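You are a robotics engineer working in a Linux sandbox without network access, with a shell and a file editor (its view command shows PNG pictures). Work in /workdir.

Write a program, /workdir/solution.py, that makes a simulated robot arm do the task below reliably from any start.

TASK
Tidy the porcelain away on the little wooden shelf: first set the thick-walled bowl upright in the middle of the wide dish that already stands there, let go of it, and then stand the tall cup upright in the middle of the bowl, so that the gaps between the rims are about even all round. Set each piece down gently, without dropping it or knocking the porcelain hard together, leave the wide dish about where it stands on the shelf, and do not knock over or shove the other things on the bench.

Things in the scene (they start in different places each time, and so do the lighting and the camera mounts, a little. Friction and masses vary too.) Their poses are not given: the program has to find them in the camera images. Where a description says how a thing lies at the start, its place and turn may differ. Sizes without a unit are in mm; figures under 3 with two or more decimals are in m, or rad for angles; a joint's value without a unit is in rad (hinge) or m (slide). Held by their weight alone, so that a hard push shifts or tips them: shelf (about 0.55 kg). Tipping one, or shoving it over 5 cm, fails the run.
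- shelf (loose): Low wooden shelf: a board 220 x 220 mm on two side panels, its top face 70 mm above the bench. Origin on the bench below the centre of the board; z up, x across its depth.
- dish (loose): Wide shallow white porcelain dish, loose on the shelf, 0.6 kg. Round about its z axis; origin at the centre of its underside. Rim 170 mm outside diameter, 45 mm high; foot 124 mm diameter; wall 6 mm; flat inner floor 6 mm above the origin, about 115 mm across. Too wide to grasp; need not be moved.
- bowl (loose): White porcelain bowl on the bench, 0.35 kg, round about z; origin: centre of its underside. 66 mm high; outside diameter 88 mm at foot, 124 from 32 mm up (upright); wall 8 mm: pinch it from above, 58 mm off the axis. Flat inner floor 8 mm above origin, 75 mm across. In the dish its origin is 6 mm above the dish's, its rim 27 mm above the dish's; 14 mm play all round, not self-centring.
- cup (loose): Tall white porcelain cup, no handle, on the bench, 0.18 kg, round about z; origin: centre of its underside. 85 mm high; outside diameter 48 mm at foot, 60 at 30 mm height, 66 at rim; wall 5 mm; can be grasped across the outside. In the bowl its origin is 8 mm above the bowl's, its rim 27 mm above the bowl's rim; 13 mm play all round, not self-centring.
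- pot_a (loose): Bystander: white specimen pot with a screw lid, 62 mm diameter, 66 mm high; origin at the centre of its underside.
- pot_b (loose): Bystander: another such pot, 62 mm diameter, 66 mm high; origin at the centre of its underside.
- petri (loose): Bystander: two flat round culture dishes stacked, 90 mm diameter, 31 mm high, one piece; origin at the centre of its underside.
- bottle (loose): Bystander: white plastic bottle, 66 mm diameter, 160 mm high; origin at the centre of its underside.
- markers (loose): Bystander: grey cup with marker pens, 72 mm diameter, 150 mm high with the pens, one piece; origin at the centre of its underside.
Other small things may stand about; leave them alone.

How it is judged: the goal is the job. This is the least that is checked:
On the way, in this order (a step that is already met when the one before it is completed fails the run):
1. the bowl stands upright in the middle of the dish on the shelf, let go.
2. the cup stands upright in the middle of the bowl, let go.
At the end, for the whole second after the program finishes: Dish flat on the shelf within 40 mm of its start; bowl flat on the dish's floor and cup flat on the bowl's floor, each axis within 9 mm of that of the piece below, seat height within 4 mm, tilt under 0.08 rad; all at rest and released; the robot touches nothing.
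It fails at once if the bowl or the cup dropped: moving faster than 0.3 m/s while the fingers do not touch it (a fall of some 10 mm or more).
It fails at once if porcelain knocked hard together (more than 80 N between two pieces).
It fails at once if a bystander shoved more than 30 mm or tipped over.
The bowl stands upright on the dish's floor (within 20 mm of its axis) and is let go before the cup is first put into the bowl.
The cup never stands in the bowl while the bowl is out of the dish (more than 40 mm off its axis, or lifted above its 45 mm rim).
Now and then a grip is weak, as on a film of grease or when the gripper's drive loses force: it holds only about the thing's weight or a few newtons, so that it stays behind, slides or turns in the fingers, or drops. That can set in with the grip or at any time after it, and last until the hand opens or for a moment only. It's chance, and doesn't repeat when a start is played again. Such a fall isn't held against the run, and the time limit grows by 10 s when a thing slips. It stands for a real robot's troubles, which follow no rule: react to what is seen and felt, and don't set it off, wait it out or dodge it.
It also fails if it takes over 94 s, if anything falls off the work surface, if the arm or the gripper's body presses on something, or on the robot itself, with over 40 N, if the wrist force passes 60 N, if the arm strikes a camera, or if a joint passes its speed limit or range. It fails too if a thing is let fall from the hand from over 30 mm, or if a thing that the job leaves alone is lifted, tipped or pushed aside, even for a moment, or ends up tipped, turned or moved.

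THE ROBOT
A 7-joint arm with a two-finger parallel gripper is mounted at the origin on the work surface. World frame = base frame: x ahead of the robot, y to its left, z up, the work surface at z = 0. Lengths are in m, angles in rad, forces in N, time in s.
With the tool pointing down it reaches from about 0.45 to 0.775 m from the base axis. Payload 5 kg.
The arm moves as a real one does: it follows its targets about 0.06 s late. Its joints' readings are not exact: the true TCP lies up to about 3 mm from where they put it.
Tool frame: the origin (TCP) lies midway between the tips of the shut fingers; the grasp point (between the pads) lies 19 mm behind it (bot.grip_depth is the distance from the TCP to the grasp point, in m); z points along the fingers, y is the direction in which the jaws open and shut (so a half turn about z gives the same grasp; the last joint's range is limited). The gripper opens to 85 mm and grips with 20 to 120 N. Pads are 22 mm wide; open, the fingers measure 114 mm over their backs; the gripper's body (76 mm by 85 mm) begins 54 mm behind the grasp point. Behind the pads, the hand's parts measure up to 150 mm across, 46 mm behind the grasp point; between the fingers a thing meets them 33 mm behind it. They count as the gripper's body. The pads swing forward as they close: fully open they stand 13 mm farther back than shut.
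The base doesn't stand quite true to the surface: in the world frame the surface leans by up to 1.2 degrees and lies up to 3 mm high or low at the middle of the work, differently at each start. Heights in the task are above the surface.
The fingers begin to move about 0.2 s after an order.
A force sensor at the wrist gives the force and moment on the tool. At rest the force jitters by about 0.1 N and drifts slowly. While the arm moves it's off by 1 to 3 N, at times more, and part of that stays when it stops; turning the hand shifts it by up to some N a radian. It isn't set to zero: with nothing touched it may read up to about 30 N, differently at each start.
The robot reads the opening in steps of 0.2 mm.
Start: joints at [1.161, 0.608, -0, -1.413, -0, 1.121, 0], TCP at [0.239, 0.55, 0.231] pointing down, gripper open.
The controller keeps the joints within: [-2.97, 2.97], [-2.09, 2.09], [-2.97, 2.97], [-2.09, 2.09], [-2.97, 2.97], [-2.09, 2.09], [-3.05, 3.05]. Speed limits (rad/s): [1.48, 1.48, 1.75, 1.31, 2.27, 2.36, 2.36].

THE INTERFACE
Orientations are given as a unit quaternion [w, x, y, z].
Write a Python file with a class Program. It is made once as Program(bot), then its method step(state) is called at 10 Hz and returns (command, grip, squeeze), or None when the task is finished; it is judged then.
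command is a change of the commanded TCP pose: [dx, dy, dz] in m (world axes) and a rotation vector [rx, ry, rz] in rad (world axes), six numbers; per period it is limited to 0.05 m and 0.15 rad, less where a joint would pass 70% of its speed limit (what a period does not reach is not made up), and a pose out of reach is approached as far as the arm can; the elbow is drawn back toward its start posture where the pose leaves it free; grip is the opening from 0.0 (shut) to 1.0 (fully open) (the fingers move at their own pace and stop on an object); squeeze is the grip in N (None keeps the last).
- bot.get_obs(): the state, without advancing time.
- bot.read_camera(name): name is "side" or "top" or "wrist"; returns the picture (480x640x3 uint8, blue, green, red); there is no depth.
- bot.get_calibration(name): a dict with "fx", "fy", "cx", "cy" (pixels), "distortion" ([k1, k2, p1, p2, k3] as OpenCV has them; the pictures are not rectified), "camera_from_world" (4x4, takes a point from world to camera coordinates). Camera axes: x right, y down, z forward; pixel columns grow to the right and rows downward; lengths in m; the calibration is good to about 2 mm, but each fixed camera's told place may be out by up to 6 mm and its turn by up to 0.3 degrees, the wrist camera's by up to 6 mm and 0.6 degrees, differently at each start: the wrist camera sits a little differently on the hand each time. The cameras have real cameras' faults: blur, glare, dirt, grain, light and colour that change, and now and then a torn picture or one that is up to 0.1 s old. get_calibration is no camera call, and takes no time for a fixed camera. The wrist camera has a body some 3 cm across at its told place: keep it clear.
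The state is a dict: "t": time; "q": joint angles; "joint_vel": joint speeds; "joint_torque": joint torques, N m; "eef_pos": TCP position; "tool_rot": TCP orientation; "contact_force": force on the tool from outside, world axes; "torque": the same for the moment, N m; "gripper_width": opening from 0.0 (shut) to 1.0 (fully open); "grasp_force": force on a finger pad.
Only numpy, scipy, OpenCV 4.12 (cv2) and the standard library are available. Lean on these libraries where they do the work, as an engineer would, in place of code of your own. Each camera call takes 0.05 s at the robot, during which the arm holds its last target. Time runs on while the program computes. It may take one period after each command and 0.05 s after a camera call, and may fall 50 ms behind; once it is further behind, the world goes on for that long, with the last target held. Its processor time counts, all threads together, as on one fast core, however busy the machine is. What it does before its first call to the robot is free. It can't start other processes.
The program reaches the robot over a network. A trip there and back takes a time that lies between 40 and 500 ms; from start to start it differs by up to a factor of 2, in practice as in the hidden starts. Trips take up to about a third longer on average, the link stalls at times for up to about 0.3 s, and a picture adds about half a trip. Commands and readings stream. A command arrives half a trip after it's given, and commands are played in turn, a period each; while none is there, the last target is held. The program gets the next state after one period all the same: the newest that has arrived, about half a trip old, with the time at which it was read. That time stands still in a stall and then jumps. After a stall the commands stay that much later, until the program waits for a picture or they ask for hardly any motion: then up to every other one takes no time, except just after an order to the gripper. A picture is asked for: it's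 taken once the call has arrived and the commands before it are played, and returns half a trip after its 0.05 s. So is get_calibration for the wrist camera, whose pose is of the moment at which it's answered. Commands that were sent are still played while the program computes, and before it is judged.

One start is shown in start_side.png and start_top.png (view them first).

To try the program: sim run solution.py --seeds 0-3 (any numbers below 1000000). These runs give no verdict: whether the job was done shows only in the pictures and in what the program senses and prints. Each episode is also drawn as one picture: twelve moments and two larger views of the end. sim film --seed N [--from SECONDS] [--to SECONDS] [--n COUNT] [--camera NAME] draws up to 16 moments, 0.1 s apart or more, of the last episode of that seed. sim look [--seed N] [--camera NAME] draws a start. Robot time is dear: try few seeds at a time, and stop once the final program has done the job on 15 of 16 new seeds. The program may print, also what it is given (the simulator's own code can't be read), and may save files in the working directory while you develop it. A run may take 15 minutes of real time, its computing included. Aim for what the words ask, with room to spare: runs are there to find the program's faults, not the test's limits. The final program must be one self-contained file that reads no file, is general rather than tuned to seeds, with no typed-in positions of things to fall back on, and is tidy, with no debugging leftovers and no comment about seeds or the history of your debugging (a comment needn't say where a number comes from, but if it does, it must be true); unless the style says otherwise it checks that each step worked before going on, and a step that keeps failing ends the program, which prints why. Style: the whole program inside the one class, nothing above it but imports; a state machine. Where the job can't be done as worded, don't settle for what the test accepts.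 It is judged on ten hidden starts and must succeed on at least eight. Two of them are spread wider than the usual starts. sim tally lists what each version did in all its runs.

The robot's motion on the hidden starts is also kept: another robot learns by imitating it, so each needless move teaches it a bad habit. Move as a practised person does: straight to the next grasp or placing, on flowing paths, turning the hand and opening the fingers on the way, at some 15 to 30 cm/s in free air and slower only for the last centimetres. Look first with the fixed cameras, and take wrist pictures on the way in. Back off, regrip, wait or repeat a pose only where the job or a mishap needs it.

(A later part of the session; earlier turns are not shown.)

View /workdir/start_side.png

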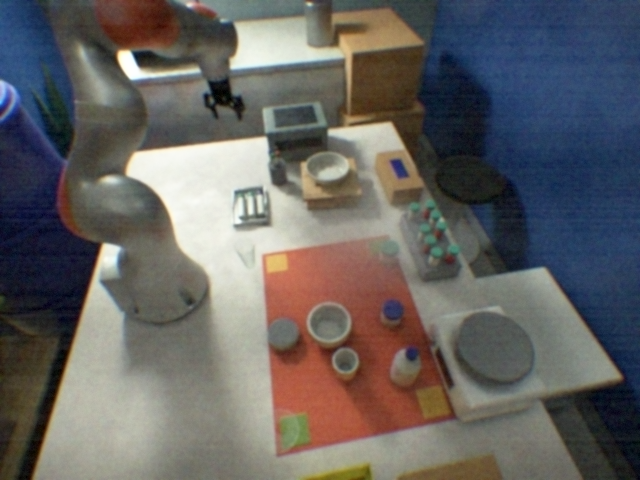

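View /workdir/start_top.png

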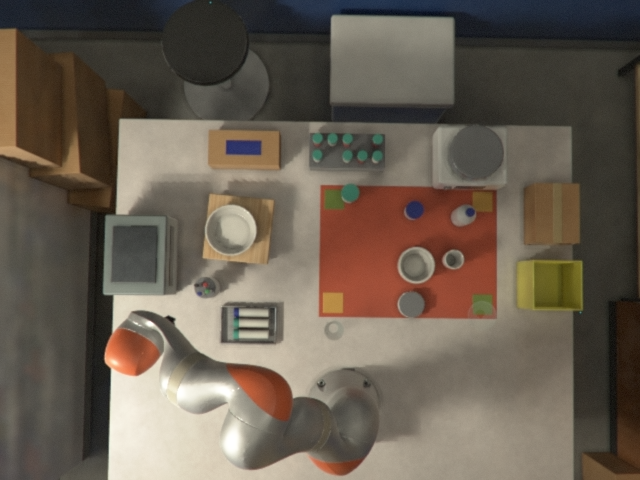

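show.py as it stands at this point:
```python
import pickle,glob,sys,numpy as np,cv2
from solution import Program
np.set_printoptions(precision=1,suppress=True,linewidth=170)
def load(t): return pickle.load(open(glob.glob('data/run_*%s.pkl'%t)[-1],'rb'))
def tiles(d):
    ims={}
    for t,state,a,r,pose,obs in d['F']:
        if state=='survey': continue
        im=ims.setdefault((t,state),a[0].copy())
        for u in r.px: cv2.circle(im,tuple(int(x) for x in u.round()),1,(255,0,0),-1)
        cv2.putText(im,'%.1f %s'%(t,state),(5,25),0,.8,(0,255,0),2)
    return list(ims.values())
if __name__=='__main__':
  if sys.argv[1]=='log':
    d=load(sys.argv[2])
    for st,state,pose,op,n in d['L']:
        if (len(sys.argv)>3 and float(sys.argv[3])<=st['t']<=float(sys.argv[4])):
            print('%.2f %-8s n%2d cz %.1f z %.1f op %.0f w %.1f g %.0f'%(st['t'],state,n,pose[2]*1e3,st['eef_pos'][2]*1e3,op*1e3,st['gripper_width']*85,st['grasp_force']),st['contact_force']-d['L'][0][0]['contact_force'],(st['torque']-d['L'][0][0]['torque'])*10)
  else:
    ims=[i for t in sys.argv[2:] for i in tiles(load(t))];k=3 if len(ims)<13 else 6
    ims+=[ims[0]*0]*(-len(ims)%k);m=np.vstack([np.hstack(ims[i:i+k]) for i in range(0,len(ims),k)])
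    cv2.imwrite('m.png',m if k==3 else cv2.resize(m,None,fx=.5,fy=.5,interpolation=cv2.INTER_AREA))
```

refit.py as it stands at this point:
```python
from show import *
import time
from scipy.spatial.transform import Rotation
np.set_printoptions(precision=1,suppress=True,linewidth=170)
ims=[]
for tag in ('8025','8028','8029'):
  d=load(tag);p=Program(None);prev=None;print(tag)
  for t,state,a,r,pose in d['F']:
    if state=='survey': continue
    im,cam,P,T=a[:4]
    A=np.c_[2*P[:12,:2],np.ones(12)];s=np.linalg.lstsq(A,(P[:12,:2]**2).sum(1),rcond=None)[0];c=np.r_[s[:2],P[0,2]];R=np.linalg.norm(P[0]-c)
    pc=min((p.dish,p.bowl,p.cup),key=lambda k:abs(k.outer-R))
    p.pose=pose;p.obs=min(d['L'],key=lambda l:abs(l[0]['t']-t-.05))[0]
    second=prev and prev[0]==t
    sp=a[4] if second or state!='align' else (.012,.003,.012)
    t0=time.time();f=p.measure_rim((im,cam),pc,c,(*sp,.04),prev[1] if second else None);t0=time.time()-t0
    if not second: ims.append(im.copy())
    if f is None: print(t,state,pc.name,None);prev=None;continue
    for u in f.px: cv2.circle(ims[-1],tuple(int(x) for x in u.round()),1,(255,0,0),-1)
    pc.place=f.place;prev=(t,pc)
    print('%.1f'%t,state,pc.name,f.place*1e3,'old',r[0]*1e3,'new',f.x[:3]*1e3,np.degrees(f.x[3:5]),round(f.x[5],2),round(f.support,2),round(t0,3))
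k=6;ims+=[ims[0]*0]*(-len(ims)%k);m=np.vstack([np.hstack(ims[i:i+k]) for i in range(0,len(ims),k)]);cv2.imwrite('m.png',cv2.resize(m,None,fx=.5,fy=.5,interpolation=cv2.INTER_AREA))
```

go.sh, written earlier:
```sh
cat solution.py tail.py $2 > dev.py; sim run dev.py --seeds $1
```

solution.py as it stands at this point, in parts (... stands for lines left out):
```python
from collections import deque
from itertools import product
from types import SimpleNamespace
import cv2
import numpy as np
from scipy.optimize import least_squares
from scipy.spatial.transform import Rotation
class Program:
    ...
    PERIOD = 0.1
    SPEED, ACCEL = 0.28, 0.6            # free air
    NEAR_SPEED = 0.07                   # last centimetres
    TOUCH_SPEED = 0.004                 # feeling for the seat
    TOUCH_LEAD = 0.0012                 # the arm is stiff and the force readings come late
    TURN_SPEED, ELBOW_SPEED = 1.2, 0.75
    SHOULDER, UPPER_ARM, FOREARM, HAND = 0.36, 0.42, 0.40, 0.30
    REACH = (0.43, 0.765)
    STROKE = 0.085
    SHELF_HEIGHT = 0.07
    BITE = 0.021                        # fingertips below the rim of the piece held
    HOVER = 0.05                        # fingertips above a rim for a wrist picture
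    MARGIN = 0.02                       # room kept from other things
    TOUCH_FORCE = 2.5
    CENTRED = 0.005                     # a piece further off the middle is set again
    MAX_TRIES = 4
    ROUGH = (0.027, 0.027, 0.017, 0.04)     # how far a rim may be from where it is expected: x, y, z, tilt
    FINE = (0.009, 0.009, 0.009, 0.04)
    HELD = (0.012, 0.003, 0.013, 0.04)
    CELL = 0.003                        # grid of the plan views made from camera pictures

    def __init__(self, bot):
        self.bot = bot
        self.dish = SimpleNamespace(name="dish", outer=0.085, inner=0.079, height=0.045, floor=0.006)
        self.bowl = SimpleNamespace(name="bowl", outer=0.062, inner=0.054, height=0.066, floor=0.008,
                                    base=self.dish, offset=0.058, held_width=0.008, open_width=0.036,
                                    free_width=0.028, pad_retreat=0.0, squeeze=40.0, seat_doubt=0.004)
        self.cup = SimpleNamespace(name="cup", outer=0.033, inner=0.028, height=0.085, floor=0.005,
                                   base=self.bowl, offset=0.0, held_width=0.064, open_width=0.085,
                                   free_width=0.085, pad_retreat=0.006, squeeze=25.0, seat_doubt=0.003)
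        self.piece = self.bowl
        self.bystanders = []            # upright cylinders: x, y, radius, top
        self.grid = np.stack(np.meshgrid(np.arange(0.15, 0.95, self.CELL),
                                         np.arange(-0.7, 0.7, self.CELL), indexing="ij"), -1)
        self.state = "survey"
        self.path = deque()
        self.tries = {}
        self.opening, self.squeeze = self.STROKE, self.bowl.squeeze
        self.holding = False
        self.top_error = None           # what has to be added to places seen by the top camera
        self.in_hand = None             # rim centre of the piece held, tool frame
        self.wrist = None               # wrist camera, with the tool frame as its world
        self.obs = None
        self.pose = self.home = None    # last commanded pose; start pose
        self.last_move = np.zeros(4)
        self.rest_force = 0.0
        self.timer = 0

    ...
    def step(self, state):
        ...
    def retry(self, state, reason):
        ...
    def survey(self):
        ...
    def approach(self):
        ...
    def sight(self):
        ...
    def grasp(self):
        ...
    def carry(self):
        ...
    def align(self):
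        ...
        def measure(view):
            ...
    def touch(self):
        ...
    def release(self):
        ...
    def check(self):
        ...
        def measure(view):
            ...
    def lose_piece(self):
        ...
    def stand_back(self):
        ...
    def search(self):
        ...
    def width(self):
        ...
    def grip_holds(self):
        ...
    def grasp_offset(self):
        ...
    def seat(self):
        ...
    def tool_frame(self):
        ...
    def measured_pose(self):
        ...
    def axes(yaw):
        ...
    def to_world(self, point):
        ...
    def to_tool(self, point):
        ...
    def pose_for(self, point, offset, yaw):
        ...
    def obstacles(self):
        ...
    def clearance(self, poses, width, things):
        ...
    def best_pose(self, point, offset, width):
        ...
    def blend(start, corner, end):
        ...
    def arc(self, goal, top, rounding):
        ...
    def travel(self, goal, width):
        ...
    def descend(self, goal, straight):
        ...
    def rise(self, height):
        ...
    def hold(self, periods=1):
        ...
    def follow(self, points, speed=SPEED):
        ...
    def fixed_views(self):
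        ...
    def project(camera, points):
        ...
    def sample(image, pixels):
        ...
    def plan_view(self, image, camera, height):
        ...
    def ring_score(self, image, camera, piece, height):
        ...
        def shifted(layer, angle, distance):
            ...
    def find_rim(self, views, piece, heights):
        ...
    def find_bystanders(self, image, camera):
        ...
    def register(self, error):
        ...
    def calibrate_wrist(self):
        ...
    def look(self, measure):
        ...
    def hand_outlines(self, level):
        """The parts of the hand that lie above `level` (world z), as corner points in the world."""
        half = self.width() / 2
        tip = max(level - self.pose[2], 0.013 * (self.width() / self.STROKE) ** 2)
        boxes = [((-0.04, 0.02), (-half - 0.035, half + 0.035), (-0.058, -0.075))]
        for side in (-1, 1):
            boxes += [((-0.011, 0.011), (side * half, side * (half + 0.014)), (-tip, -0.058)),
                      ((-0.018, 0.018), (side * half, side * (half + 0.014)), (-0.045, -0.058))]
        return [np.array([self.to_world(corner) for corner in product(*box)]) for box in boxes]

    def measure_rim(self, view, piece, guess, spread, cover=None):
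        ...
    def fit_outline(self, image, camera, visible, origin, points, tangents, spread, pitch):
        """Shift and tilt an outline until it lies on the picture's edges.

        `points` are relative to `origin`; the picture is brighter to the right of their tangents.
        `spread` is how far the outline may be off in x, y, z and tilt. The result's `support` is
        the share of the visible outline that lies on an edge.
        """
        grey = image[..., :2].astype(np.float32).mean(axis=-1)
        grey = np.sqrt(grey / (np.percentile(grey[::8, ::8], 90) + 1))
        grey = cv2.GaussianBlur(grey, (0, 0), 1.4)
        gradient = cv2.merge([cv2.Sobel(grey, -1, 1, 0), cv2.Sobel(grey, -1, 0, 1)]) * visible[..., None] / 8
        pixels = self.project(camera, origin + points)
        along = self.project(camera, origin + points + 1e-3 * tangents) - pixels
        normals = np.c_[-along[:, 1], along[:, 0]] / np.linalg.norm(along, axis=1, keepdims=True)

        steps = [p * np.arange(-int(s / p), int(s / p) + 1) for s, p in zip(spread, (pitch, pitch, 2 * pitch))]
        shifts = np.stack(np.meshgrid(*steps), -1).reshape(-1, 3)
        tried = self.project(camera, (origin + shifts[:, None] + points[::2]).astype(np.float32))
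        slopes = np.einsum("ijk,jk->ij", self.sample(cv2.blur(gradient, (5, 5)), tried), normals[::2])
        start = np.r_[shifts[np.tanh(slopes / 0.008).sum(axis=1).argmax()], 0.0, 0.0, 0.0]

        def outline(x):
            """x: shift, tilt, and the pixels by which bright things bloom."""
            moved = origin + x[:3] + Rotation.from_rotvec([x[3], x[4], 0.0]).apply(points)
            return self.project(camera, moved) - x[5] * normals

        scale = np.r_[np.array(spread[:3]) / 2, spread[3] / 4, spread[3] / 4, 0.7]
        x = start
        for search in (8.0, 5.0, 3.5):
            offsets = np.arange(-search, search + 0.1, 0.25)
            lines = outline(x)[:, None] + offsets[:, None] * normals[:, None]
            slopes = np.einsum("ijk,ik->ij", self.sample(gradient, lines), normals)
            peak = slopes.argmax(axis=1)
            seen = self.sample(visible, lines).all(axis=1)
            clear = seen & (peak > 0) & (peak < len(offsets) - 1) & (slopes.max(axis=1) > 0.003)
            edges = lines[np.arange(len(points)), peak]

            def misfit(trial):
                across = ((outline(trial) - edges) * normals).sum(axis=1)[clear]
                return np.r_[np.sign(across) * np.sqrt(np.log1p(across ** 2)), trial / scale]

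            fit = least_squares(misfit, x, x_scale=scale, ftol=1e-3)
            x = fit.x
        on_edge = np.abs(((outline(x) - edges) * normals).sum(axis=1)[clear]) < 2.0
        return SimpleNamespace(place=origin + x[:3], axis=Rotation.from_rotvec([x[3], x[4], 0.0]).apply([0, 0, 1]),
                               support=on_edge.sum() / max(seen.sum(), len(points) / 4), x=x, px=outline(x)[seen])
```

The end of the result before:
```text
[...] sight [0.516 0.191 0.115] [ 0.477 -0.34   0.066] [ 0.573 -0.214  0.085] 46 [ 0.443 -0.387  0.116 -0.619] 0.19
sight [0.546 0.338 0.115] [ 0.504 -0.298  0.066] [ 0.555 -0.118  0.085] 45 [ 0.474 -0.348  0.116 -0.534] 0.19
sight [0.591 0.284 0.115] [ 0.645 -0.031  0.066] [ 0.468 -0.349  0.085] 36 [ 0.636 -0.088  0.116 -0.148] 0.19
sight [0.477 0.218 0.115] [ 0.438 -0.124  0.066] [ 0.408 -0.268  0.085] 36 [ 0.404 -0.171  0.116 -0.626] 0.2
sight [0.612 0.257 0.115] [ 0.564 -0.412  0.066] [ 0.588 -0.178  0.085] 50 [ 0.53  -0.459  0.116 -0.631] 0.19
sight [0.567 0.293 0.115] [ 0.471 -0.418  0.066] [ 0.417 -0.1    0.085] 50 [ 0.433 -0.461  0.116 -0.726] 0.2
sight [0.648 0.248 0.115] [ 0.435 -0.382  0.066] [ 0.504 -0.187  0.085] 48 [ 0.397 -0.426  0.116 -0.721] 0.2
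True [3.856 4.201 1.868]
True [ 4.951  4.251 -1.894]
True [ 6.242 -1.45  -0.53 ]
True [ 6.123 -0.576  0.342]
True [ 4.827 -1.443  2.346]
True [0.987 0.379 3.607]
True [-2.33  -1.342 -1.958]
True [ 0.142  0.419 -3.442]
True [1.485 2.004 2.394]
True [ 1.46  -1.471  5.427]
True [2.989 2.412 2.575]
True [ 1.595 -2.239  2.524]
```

```bash
cd /workdir; sh go.sh 0,2,3,4,5,6 2>&1 || true
```

```text
seed 0: ran (28.24 s, 0.65 s of it while the program computed)
  peaks (forces smoothed over 0.04 s; joint_speed as a share of its limit): {'wrist_N': 21.68, 'joint_speed': 0.32}
  printed:
       touch t=13.6 at +0.1 mm, in hand [ -2.4 -57.2 -19.4] peak 5
    The bowl stands 0.7 mm from the middle of the dish.
       touch t=24.7 at +1.0 mm, in hand [  0.    0.7 -26.6] peak 22
    The cup stands 1.5 mm from the middle of the bowl.
    su:1.00(-5,1,-2) si:0.78(-2,-5,-6) al:0.72(-2,-2,-2) al:0.60(-3,2,-0) ch:0.69(0,0,1) ch:0.74(-0,-1,1) si:0.79(-0,1,-6) al:0.58(0,-1,-0) al:0.83(0,1,-3) ch:0.69(-1,0,0) ch:0.75(0,-0,0)
    tag 1799214037_10997
seed 2: ran (28.42 s, 0.65 s of it while the program computed)
  peaks (forces smoothed over 0.04 s; joint_speed as a share of its limit): {'wrist_N': 22.19, 'joint_speed': 0.32}
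  printed:
       touch t=14.9 at -4.0 mm, in hand [  0.8 -57.6 -19.1] peak 6
    The bowl stands 0.8 mm from the middle of the dish.
       touch t=25.0 at +0.6 mm, in hand [  0.7   0.3 -24.2] peak 20
    The cup stands 2.2 mm from the middle of the bowl.
    su:1.00(-6,1,-0) si:0.71(-8,-6,-11) al:0.79(1,0,-2) al:0.85(-2,2,0) ch:0.82(0,-1,-4) ch:0.90(0,-0,-3) si:0.86(1,2,-8) al:0.88(1,0,-3) al:0.88(0,-0,-0) ch:0.92(-1,-2,-1) ch:0.83(-0,-0,-1)
    tag 1799214037_11000
seed 3: ran (28.77 s, 0.66 s of it while the program computed)
  peaks (forces smoothed over 0.04 s; joint_speed as a share of its limit): {'wrist_N': 26.36, 'joint_speed': 0.3}
  printed:
       touch t=14.8 at -3.1 mm, in hand [  2.2 -56.8 -19.6] peak 24
    The bowl stands 0.9 mm from the middle of the dish.
       touch t=25.4 at +1.4 mm, in hand [  0.5   0.6 -28.9] peak 25
    The cup stands 1.9 mm from the middle of the bowl.
    su:1.00(-1,-0,-4) si:0.75(1,2,-11) al:0.73(2,-0,-1) al:0.78(-4,4,-4) ch:0.79(-0,-0,-3) ch:0.78(0,-1,-2) si:0.90(1,1,-11) al:0.83(1,-0,2) al:0.93(0,0,-2) ch:0.96(-1,1,0) ch:0.86(-0,-0,-0)
    tag 1799214038_11001
seed 4: ran (26.78 s, 0.64 s of it while the program computed)
  peaks (forces smoothed over 0.04 s; joint_speed as a share of its limit): {'wrist_N': 12.94, 'joint_speed': 0.27}
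  printed:
       touch t=11.9 at -2.4 mm, in hand [ -1.5 -56.9 -20. ] peak 13
    The bowl stands 0.2 mm from the middle of the dish.
       touch t=23.7 at +1.5 mm, in hand [  0.4   0.4 -27.2] peak 16
    The cup stands 1.1 mm from the middle of the bowl.
    su:1.00(-0,-0,3) si:0.81(6,-3,-4) al:0.80(-1,-2,-1) al:0.74(-4,1,-3) ch:0.83(0,-0,-1) ch:0.82(0,-0,-1) si:0.87(2,-1,-2) al:0.72(1,-0,0) al:0.90(0,1,-2) ch:0.78(1,-1,1) ch:0.91(-0,-0,0)
    tag 1799214038_11003
seed 5: ran (26.1 s, 0.65 s of it while the program computed)
  peaks (forces smoothed over 0.04 s; joint_speed as a share of its limit): {'wrist_N': 14.27, 'joint_speed': 0.3}
  printed:
       touch t=13.4 at -0.9 mm, in hand [ -1.6 -57.3 -17.7] peak 4
    The bowl stands 1.0 mm from the middle of the dish.
       touch t=23.1 at +2.5 mm, in hand [ -0.3   0.4 -26.8] peak 11
    The cup stands 0.8 mm from the middle of the bowl.
    su:1.00(2,1,2) si:0.83(3,-4,-11) al:0.71(-1,-1,-3) al:0.91(-8,4,-2) ch:0.86(0,-0,-1) ch:0.82(1,-1,-1) si:0.90(-1,-1,-9) al:0.87(0,-1,-0) al:0.95(1,-0,-1) ch:0.88(-1,-1,0) ch:0.89(-0,-0,1)
    tag 1799214059_12363
seed 6: ran (29.87 s, 0.7 s of it while the program computed)
  peaks (forces smoothed over 0.04 s; joint_speed as a share of its limit): {'wrist_N': 11.86, 'joint_speed': 0.28}
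  printed:
       touch t=15.0 at -1.2 mm, in hand [  2.4 -57.3 -17.7] peak 6
    The bowl stands 0.6 mm from the middle of the dish.
       touch t=26.8 at -2.7 mm, in hand [ -1.7   2.2 -22.5] peak 15
    The cup stands 2.4 mm from the middle of the bowl.
    su:1.00(-1,1,-5) si:0.64(2,5,-6) al:0.74(2,0,-3) al:0.44(-0,-2,-2) ch:0.62(0,-1,-1) ch:0.78(0,-1,-1) si:0.96(1,-2,-6) al:0.73(-2,-1,-4) al:0.71(0,1,-3) ch:0.90(2,1,1) ch:0.80(-0,-0,2)
    tag 1799214059_12366
seed 0 drawn, picture: /workdir/pics/film_27_0.png
seed 2 drawn, picture: /workdir/pics/film_27_2.png
seed 3 drawn, picture: /workdir/pics/film_27_3.png
seed 4 drawn, picture: /workdir/pics/film_27_4.png
seed 5 drawn, picture: /workdir/pics/film_27_5.png
seed 6 drawn, picture: /workdir/pics/film_27_6.png
6 run
```

```bash
cd /workdir; python3 show.py im 12366; python3 show.py log 12366 24.5 28; python3 show.py log 11001 13.5 15.6; python3 -c "
import cv2,numpy as np
cv2.imwrite('m2.png',np.vstack([np.hstack([cv2.imread('pics/film_27_%d.png'%i)[675:,:600] for i in r]) for r in ((0,2,3),(4,5,6))]))"
```

View /workdir/m.png

View /workdir/m2.png

```text
24.51 touch    n 2 cz 152.1 z 180.6 op 0 w 63.1 g 28 [-0.2 -0.3 -3.3] [-0.   0.7 -4.8]
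24.60 touch    n 1 cz 145.8 z 167.4 op 0 w 63.1 g 28 [ 0.  -0.2 -3.3] [-0.1  0.9 -4.8]
24.70 touch    n 0 cz 143.2 z 157.7 op 0 w 63.1 g 28 [-0.7 -1.  -3.3] [-0.1  0.9 -4.8]
24.78 touch    n 0 cz 143.2 z 152.3 op 0 w 63.1 g 28 [-0.9 -0.9 -2.1] [-0.2  0.9 -4.9]
24.88 touch    n 0 cz 143.2 z 146.6 op 0 w 63.1 g 28 [ 0.5 -0.9 -3.8] [-0.1  0.6 -4.7]
25.01 touch    n 0 cz 142.8 z 143.0 op 0 w 63.1 g 28 [-0.3 -0.5 -2.7] [-0.   0.9 -4.8]
25.10 touch    n 0 cz 142.4 z 143.0 op 0 w 63.1 g 28 [ 0.5 -0.4 -1.8] [ 0.   0.6 -4.9]
25.21 touch    n 0 cz 142.0 z 143.0 op 0 w 63.1 g 28 [ 0.2 -0.4 -1.4] [ 0.   0.7 -5. ]
25.31 touch    n 0 cz 141.6 z 142.6 op 0 w 63.1 g 28 [ 0.1 -0.5 -1.4] [-0.   0.9 -5. ]
25.40 touch    n 0 cz 141.2 z 142.2 op 0 w 63.1 g 28 [ 0.1 -0.3 -1.7] [ 0.   0.8 -4.9]
25.51 touch    n 0 cz 140.8 z 141.8 op 0 w 63.1 g 28 [ 0.3 -0.5 -1.8] [-0.1  0.7 -4.9]
25.60 touch    n 0 cz 140.4 z 141.4 op 0 w 63.1 g 28 [ 0.3 -0.4 -1.8] [ 0.1  0.6 -4.9]
25.70 touch    n 0 cz 140.0 z 141.0 op 0 w 63.1 g 28 [ 0.1 -0.1 -1.8] [-0.   0.7 -4.9]
25.81 touch    n 0 cz 139.6 z 140.6 op 0 w 63.1 g 28 [ 0.3 -0.3 -2. ] [ 0.1  0.6 -4.8]
25.91 touch    n 0 cz 139.2 z 140.2 op 0 w 63.1 g 28 [ 0.3 -0.6 -1.8] [ 0.1  0.6 -4.8]
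26.01 touch    n 0 cz 138.8 z 139.8 op 0 w 63.1 g 28 [ 0.  -0.5 -2. ] [-0.2  0.8 -4.8]
26.01 touch    n 0 cz 138.6 z 139.8 op 0 w 63.1 g 28 [ 0.  -0.5 -2. ] [-0.2  0.8 -4.8]
26.19 touch    n 0 cz 138.2 z 139.1 op 0 w 63.1 g 28 [ 0.1 -0.7 -2.2] [ 0.2  0.7 -5. ]
26.30 touch    n 0 cz 137.8 z 138.7 op 0 w 63.1 g 28 [ 0.1 -0.6 -2.1] [-0.2  0.6 -4.9]
26.38 touch    n 0 cz 137.4 z 138.6 op 0 w 63.1 g 28 [ 0.1 -0.6 -2. ] [-0.1  0.8 -4.7]
26.51 touch    n 0 cz 137.0 z 138.2 op 0 w 63.1 g 28 [-0.1 -0.6 -2. ] [-0.   0.6 -4.9]
26.61 touch    n 0 cz 136.6 z 137.8 op 0 w 63.1 g 28 [-0.1 -0.6 -1.8] [-0.   0.7 -4.9]
26.70 touch    n 0 cz 137.4 z 137.4 op 0 w 63.1 g 28 [ 0.2 -1.1  1.2] [-1.5  0.5 -4.9]
26.80 release  n 0 cz 137.3 z 137.3 op 85 w 63.1 g 29 [-0.  -2.6  7.2] [-3.4  1.6 -4.8]
26.91 release  n 0 cz 137.3 z 137.2 op 85 w 63.1 g 29 [-1.3 -3.2 12.8] [-4.8  3.3 -4.8]
26.98 release  n 0 cz 137.3 z 137.3 op 85 w 63.1 g 28 [-0.2 -1.1  2.1] [-0.8  1.7 -4.9]
27.09 release  n 0 cz 137.3 z 137.4 op 85 w 63.1 g 28 [ 0.2 -1.3  2. ] [-0.9  0.8 -4.8]
27.21 release  n 0 cz 137.3 z 137.3 op 85 w 66.6 g 0 [-0.2 -1.1  0.6] [-0.2  0.9 -4.9]
27.31 check    n 7 cz 140.2 z 137.3 op 85 w 80.1 g 0 [ 0.  -0.7  0.5] [ 0.   0.7 -4.8]
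27.40 check    n 6 cz 149.1 z 137.3 op 85 w 85.0 g 0 [ 0.  -0.6  0.3] [-0.1  0.7 -4.8]
27.50 check    n 5 cz 163.9 z 137.3 op 85 w 85.0 g 0 [ 0.2 -0.6 -0.5] [-0.2  0.8 -4.8]
27.60 check    n 4 cz 183.2 z 139.6 op 85 w 85.0 g 0 [ 0.7 -0.2 -1.3] [ 0.   0.5 -4.8]
27.71 check    n 3 cz 198.0 z 148.0 op 85 w 85.0 g 0 [-0.3 -0.5 -3.1] [ 0.1  0.5 -5. ]
27.78 check    n 2 cz 206.8 z 158.1 op 85 w 85.0 g 0 [ 0.1 -1.7  0.1] [-0.1  0.7 -5. ]
27.91 check    n 1 cz 209.8 z 180.5 op 85 w 85.0 g 0 [-0.  -1.4  0.9] [ 0.1  0.5 -4.9]
13.53 touch    n 0 cz 117.6 z 118.8 op 0 w 7.1 g 39 [-0.  -0.2 -4.6] [-2.  -0.9  0.3]
13.63 touch    n 0 cz 117.2 z 118.4 op 0 w 7.1 g 39 [ 0.2  0.1 -4.6] [-1.9 -1.   0.2]
13.72 touch    n 0 cz 116.9 z 118.1 op 0 w 7.1 g 39 [-0.  -0.2 -4.6] [-2.  -1.   0.2]
13.80 touch    n 0 cz 116.6 z 117.8 op 0 w 7.1 g 39 [-0.3 -0.3 -4.2] [-2.  -1.1  0.3]
13.93 touch    n 0 cz 116.2 z 117.4 op 0 w 7.1 g 39 [-0.1 -0.1 -4.3] [-1.9 -1.   0.2]
14.03 touch    n 0 cz 115.9 z 117.1 op 0 w 7.1 g 39 [-0.2 -0.1 -4.2] [-2.1 -1.   0.2]
14.12 touch    n 0 cz 115.5 z 116.7 op 0 w 7.1 g 39 [-0.1  0.2 -4.3] [-2.  -0.9  0.2]
14.18 touch    n 0 cz 115.4 z 116.6 op 0 w 7.1 g 39 [ 0.1 -0.  -4.3] [-2.  -0.9  0.3]
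14.32 touch    n 0 cz 115.0 z 116.1 op 0 w 7.1 g 39 [-0.1  0.  -4.4] [-2.1 -1.   0.1]
14.43 touch    n 0 cz 114.6 z 115.7 op 0 w 7.1 g 39 [ 0.3 -0.  -4.3] [-2.1 -1.   0.2]
14.51 touch    n 0 cz 114.2 z 115.4 op 0 w 7.1 g 39 [-0.   0.1 -4.6] [-2.  -1.   0.2]
14.63 touch    n 0 cz 114.0 z 115.2 op 0 w 7.1 g 39 [-0.3 -0.1 -4.4] [-2.1 -1.1  0.2]
14.73 touch    n 0 cz 114.9 z 114.9 op 0 w 7.1 g 40 [-1.3 -1.3  2.5] [-2.8  0.2  0.3]
14.83 release  n 0 cz 114.7 z 114.7 op 28 w 7.1 g 41 [-3.2 -3.5 11.9] [-5.5  4.   0.7]
14.93 release  n 0 cz 114.7 z 114.6 op 28 w 7.1 g 42 [-4.3 -4.9 19.6] [-7.5  7.1  0.9]
14.93 release  n 0 cz 114.7 z 114.6 op 28 w 7.1 g 42 [-4.3 -4.9 19.6] [-7.5  7.1  0.9]
14.93 release  n 0 cz 114.7 z 114.6 op 28 w 7.1 g 42 [-4.3 -4.9 19.6] [-7.5  7.1  0.9]
15.22 release  n 0 cz 114.7 z 114.8 op 28 w 7.1 g 40 [-1.4 -1.4  4. ] [-2.   0.9  0.5]
15.33 check    n 7 cz 117.6 z 114.7 op 28 w 15.4 g 0 [-0.2 -0.3 -0.6] [-0.1  0.2  0.2]
15.43 check    n 6 cz 126.1 z 114.7 op 28 w 27.6 g 0 [-0.2 -0.3 -0.4] [-0.1  0.1  0.4]
15.53 check    n 5 cz 140.3 z 114.7 op 28 w 27.9 g 0 [-0.3 -0.5 -0.5] [0.  0.1 0.3]
```

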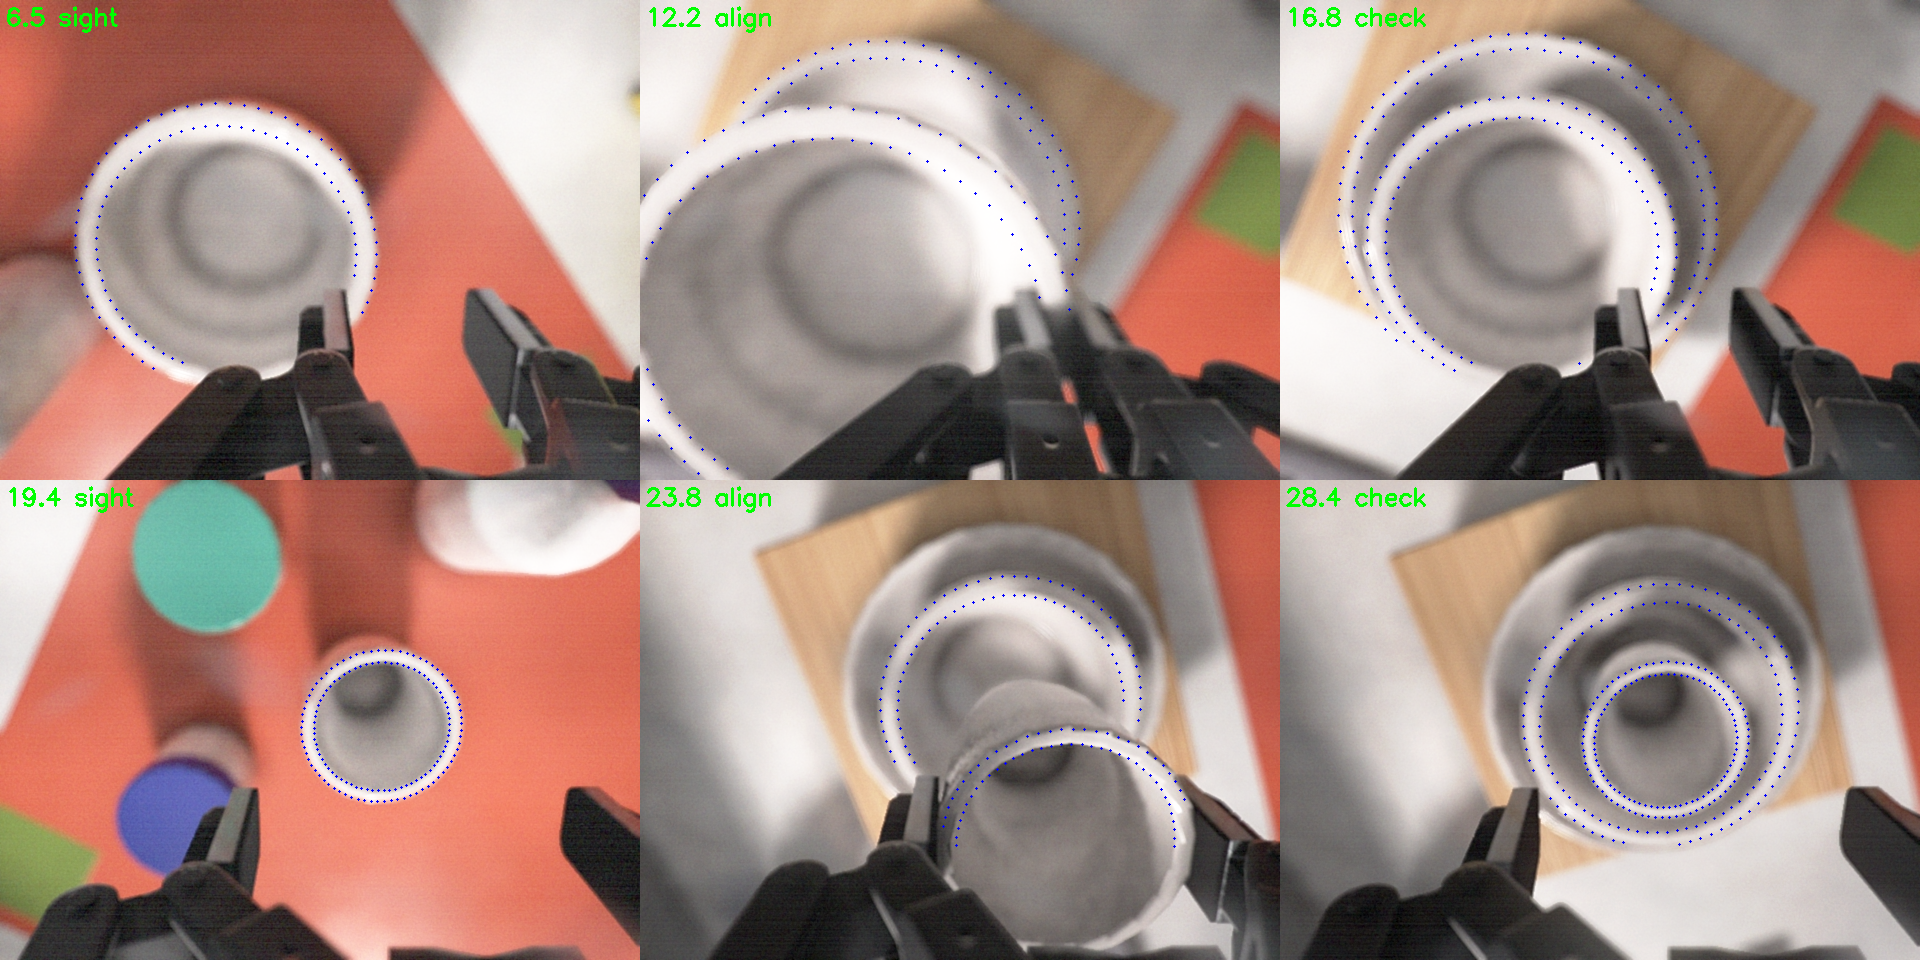

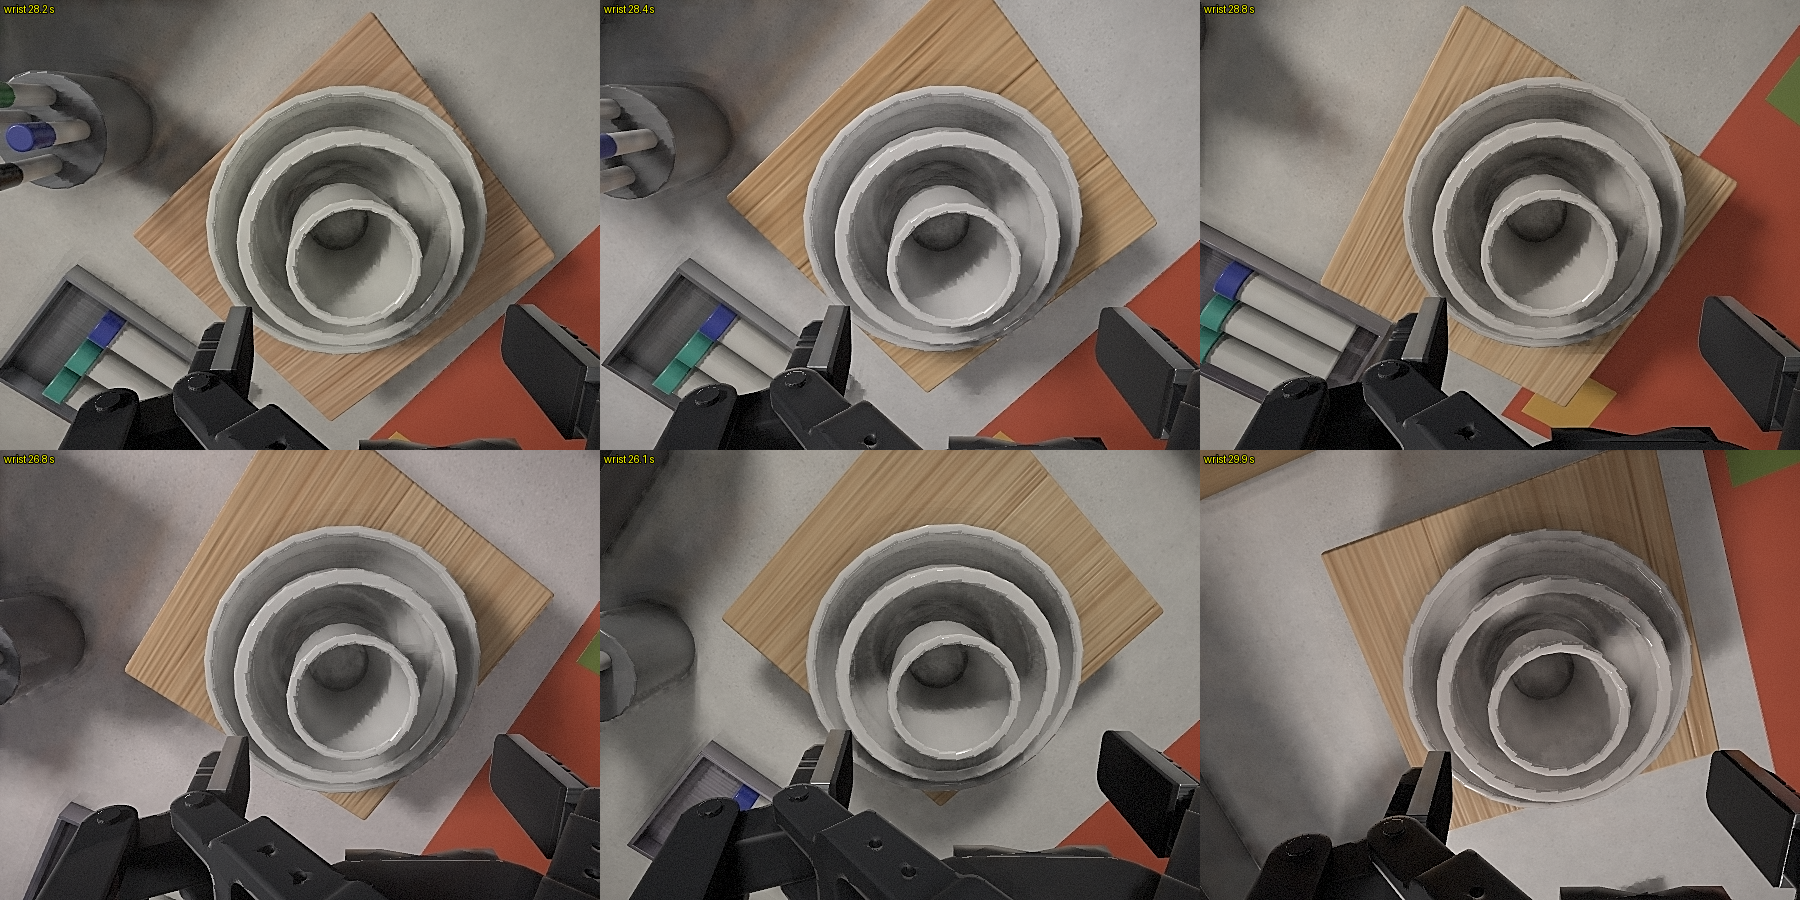

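```bash
cd /workdir; python3 - <<'E'
s=open('/workdir/solution.py').read()
def rep(a,b,c=1):
    global s
    assert a in s,a
    s=s.replace(a,b)
rep("        boxes = [((-0.04, 0.02), (-half - 0.035, half + 0.035), (-0.058, -0.075))]\n","        boxes = []\n")
rep("""(side * half, side * (half + 0.014)), (-0.045, -0.058))]""","""(side * half, side * (half + 0.014)), (-0.045, -0.058)),
                      ((-0.02, 0.02), (side * min(half, 0.025), side * (half + 0.035)), (-0.058, -0.08))]""")
rep("grey = image[..., :2].astype(np.float32).mean(axis=-1)","grey = np.maximum(image @ self.WHITENESS, 0)")
rep("    CELL = 0.003 ","    WHITENESS = np.float32([0.9, 0.4, -0.3])    # of blue, green, red: porcelain against wood or mat\n    CELL = 0.003 ")
rep("seat_doubt=0.004","seat_doubt=0.003")
open('/workdir/solution.py','w').write(s)
E
cat > refit.py <<'E'
from show import *
import sys
np.set_printoptions(precision=1,suppress=True,linewidth=200)
for W in ([.5,.5,0],[.9,.4,-.3],[1.1,.4,-.5],[.8,.2,0]):
  Program.WHITENESS=np.float32(W);print(W)
  for f in sorted(glob.glob('data/run_*.pkl')):
    d=pickle.load(open(f,'rb'))
    if len(d['F'][0])<6: continue
    p=Program(None);o=[p.fit_outline(*x[2]) for x in d['F']]
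    print(' '.join('%.2f'%r.support for r in o),'|',np.array([r.x[2]-x[3].x[2] for r,x in zip(o,d['F'])])*1e3,'dish dz %.1f'%((o[3].place[2]-o[5].place[2])*1e3))
E
python3 refit.py
cat > inj.py <<'E'

_Logged = Program
class Program(_Logged):
    n=0
    def step(s,st):
        r=super().step(st)
        if r is None: return r
        if s.piece.name==WHO and (s.holding or s.n) and s.n<1000: 
            s.n+=1
            if s.n==1: s.N=len(s.path)
            k=int(FRAC*s.N)
            if k<=s.n<k+2 and s.holding: return r[0],(s.piece.held_width+.006)/.085,r[2]
        return r
E
(echo "WHO='cup';FRAC=.4"; cat inj.py) > i1.py; sh go.sh 4 i1.py
```

```text
[0.5, 0.5, 0]
1.00 0.78 0.72 0.60 0.69 0.74 0.79 0.58 0.83 0.69 0.75 | [2.4 0.  0.  0.  0.  0.  0.  0.  0.  0.  0. ] dish dz -1.2
1.00 0.71 0.79 0.85 0.82 0.90 0.86 0.88 0.88 0.92 0.83 | [0.3 0.  0.  0.  0.  0.  0.  0.  0.  0.  0. ] dish dz 2.7
1.00 0.76 0.73 0.78 0.79 0.78 0.90 0.83 0.93 0.96 0.86 | [ 3.5 -0.1  0.   0.   0.   0.   0.   0.   0.   0.   0. ] dish dz 1.9
1.00 0.80 0.80 0.74 0.83 0.82 0.87 0.72 0.90 0.78 0.91 | [-3.4 -0.1  0.   0.   0.   0.   0.   0.   0.   0.   0. ] dish dz 1.1
1.00 0.85 0.71 0.91 0.86 0.82 0.90 0.87 0.95 0.88 0.89 | [-2. -0.  0.  0.  0.  0.  0.  0.  0.  0.  0.] dish dz 0.9
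1.00 0.64 0.74 0.44 0.62 0.78 0.96 0.73 0.71 0.90 0.80 | [ 5.3 -0.1  0.   0.   0.   0.   0.   0.   0.   0.   0. ] dish dz 0.9
[0.9, 0.4, -0.3]
1.00 0.78 0.75 0.62 0.70 0.74 0.81 0.56 0.81 0.69 0.73 | [ 2.4  0.2  0.1  0.2 -0.  -0.   0.1  0.6  0.   0.  -0. ] dish dz -0.9
1.00 0.75 0.81 0.78 0.82 0.90 0.85 0.87 0.88 0.92 0.84 | [ 0.3  0.3  0.   0.7 -0.1  0.1  0.7  0.  -0.1  0.   0. ] dish dz 3.2
1.00 0.76 0.75 0.72 0.79 0.81 0.90 0.87 0.92 0.96 0.86 | [ 3.5  0.3 -0.   0.7 -0.  -0.1  0.9  0.1  0.  -0.1 -0.1] dish dz 2.7
1.00 0.80 0.80 0.71 0.83 0.81 0.88 0.77 0.88 0.82 0.90 | [-3.5  0.5  0.  -0.2  0.   0.   0.6 -0.2  0.  -0.1  0. ] dish dz 0.9
1.00 0.90 0.71 0.93 0.88 0.84 0.90 0.87 0.95 0.88 0.89 | [-2.   0.4  0.   1.1  0.   0.1  1.1  0.   0.  -0.1 -0.1] dish dz 1.9
1.00 0.66 0.73 0.47 0.64 0.79 0.96 0.78 0.72 0.91 0.79 | [ 5.4  0.3 -0.1  0.4  0.2  0.1  0.5  0.9  0.3  0.1 -0.1] dish dz 1.2
[1.1, 0.4, -0.5]
1.00 0.78 0.76 0.60 0.72 0.75 0.81 0.58 0.81 0.70 0.74 | [ 2.4  0.2  0.   0.3 -0.1  0.   0.3  0.2  0.1 -0.1 -0. ] dish dz -0.9
1.00 0.77 0.83 0.77 0.82 0.86 0.84 0.87 0.88 0.92 0.83 | [ 0.3  0.3  0.   0.8 -0.1  0.4  1.3  0.1 -0.4 -0.   0. ] dish dz 3.1
1.00 0.79 0.75 0.69 0.78 0.80 0.91 0.85 0.92 0.95 0.85 | [ 3.5  0.6 -0.1  1.1  0.1 -0.1  1.5  0.1  0.  -0.  -0.1] dish dz 3.1
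1.00 0.76 0.80 0.71 0.83 0.81 0.88 0.80 0.88 0.83 0.90 | [-3.5  1.1  0.1 -0.2  0.1  0.2  0.9 -0.2  0.1 -0.1  0. ] dish dz 0.6
1.00 0.88 0.71 0.94 0.87 0.81 0.90 0.87 0.95 0.89 0.92 | [-2.   0.9  0.1  1.3  0.   0.1  2.5 -0.   0.1 -0.  -0.1] dish dz 2.0
1.00 0.65 0.70 0.44 0.64 0.79 0.96 0.78 0.71 0.89 0.80 | [ 5.4  0.6 -0.1 -0.   0.2  0.2  0.8  1.   0.4  0.2 -0. ] dish dz 0.7
[0.8, 0.2, 0]
1.00 0.77 0.75 0.62 0.69 0.74 0.80 0.56 0.80 0.69 0.74 | [ 2.4  0.   0.   0.3 -0.1 -0.   0.   0.1 -0.  -0.  -0. ] dish dz -0.9
1.00 0.71 0.81 0.83 0.82 0.88 0.84 0.88 0.86 0.92 0.84 | [ 0.3 -0.   0.   0.7 -0.1  0.   0.1 -0.  -0.1  0.   0. ] dish dz 3.4
1.00 0.77 0.75 0.72 0.77 0.79 0.92 0.87 0.92 0.96 0.85 | [ 3.5  0.  -0.1 -0.2 -0.   0.   0.1  0.2  0.  -0.  -0. ] dish dz 1.7
1.00 0.81 0.78 0.74 0.82 0.80 0.88 0.74 0.89 0.79 0.90 | [-3.5  0.1  0.  -0.3  0.  -0.1 -0.1 -0.1  0.  -0.   0. ] dish dz 0.8
1.00 0.85 0.72 0.91 0.87 0.84 0.92 0.85 0.95 0.88 0.91 | [-2.  -0.1  0.   1.2  0.   0.   0.1 -0.  -0.2 -0.  -0.1] dish dz 2.0
1.00 0.66 0.73 0.47 0.63 0.74 0.95 0.76 0.71 0.91 0.81 | [ 5.4 -0.  -0.   0.1 -0.  -0.   0.1  0.2  0.4  0.1 -0. ] dish dz 1.0
seed 4: ran (37.28 s, 0.76 s of it while the program computed)
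  peaks (forces smoothed over 0.04 s; joint_speed as a share of its limit): {'wrist_N': 15.17, 'joint_speed': 0.28}
  printed:
       touch t=11.8 at -3.0 mm, in hand [ -1.7 -56.9 -14. ] peak 13
    The bowl stands 0.2 mm from the middle of the dish.
    19.9 s: the cup slipped from the fingers; trying again.
       touch t=33.8 at +2.3 mm, in hand [  0.4   0.1 -27.3] peak 18
    The cup stands 0.9 mm from the middle of the bowl.
    su:1.00(-0,-0,3) si:0.80(6,-3,-3) al:0.71(-1,-2,-7) al:0.74(-4,1,-2) ch:0.86(0,-0,-1) ch:0.82(0,-0,-1) si:0.89(2,-1,-2) si:0.86(1,3,-4) al:0.59(0,0,0) al:0.90(0,1,-2) ch:0.82(0,-1,0) ch:0.83(-0,-0,0)
    tag 1799214129_16404
seed 4 drawn, picture: /workdir/pics/film_28_4.png
1 run
```

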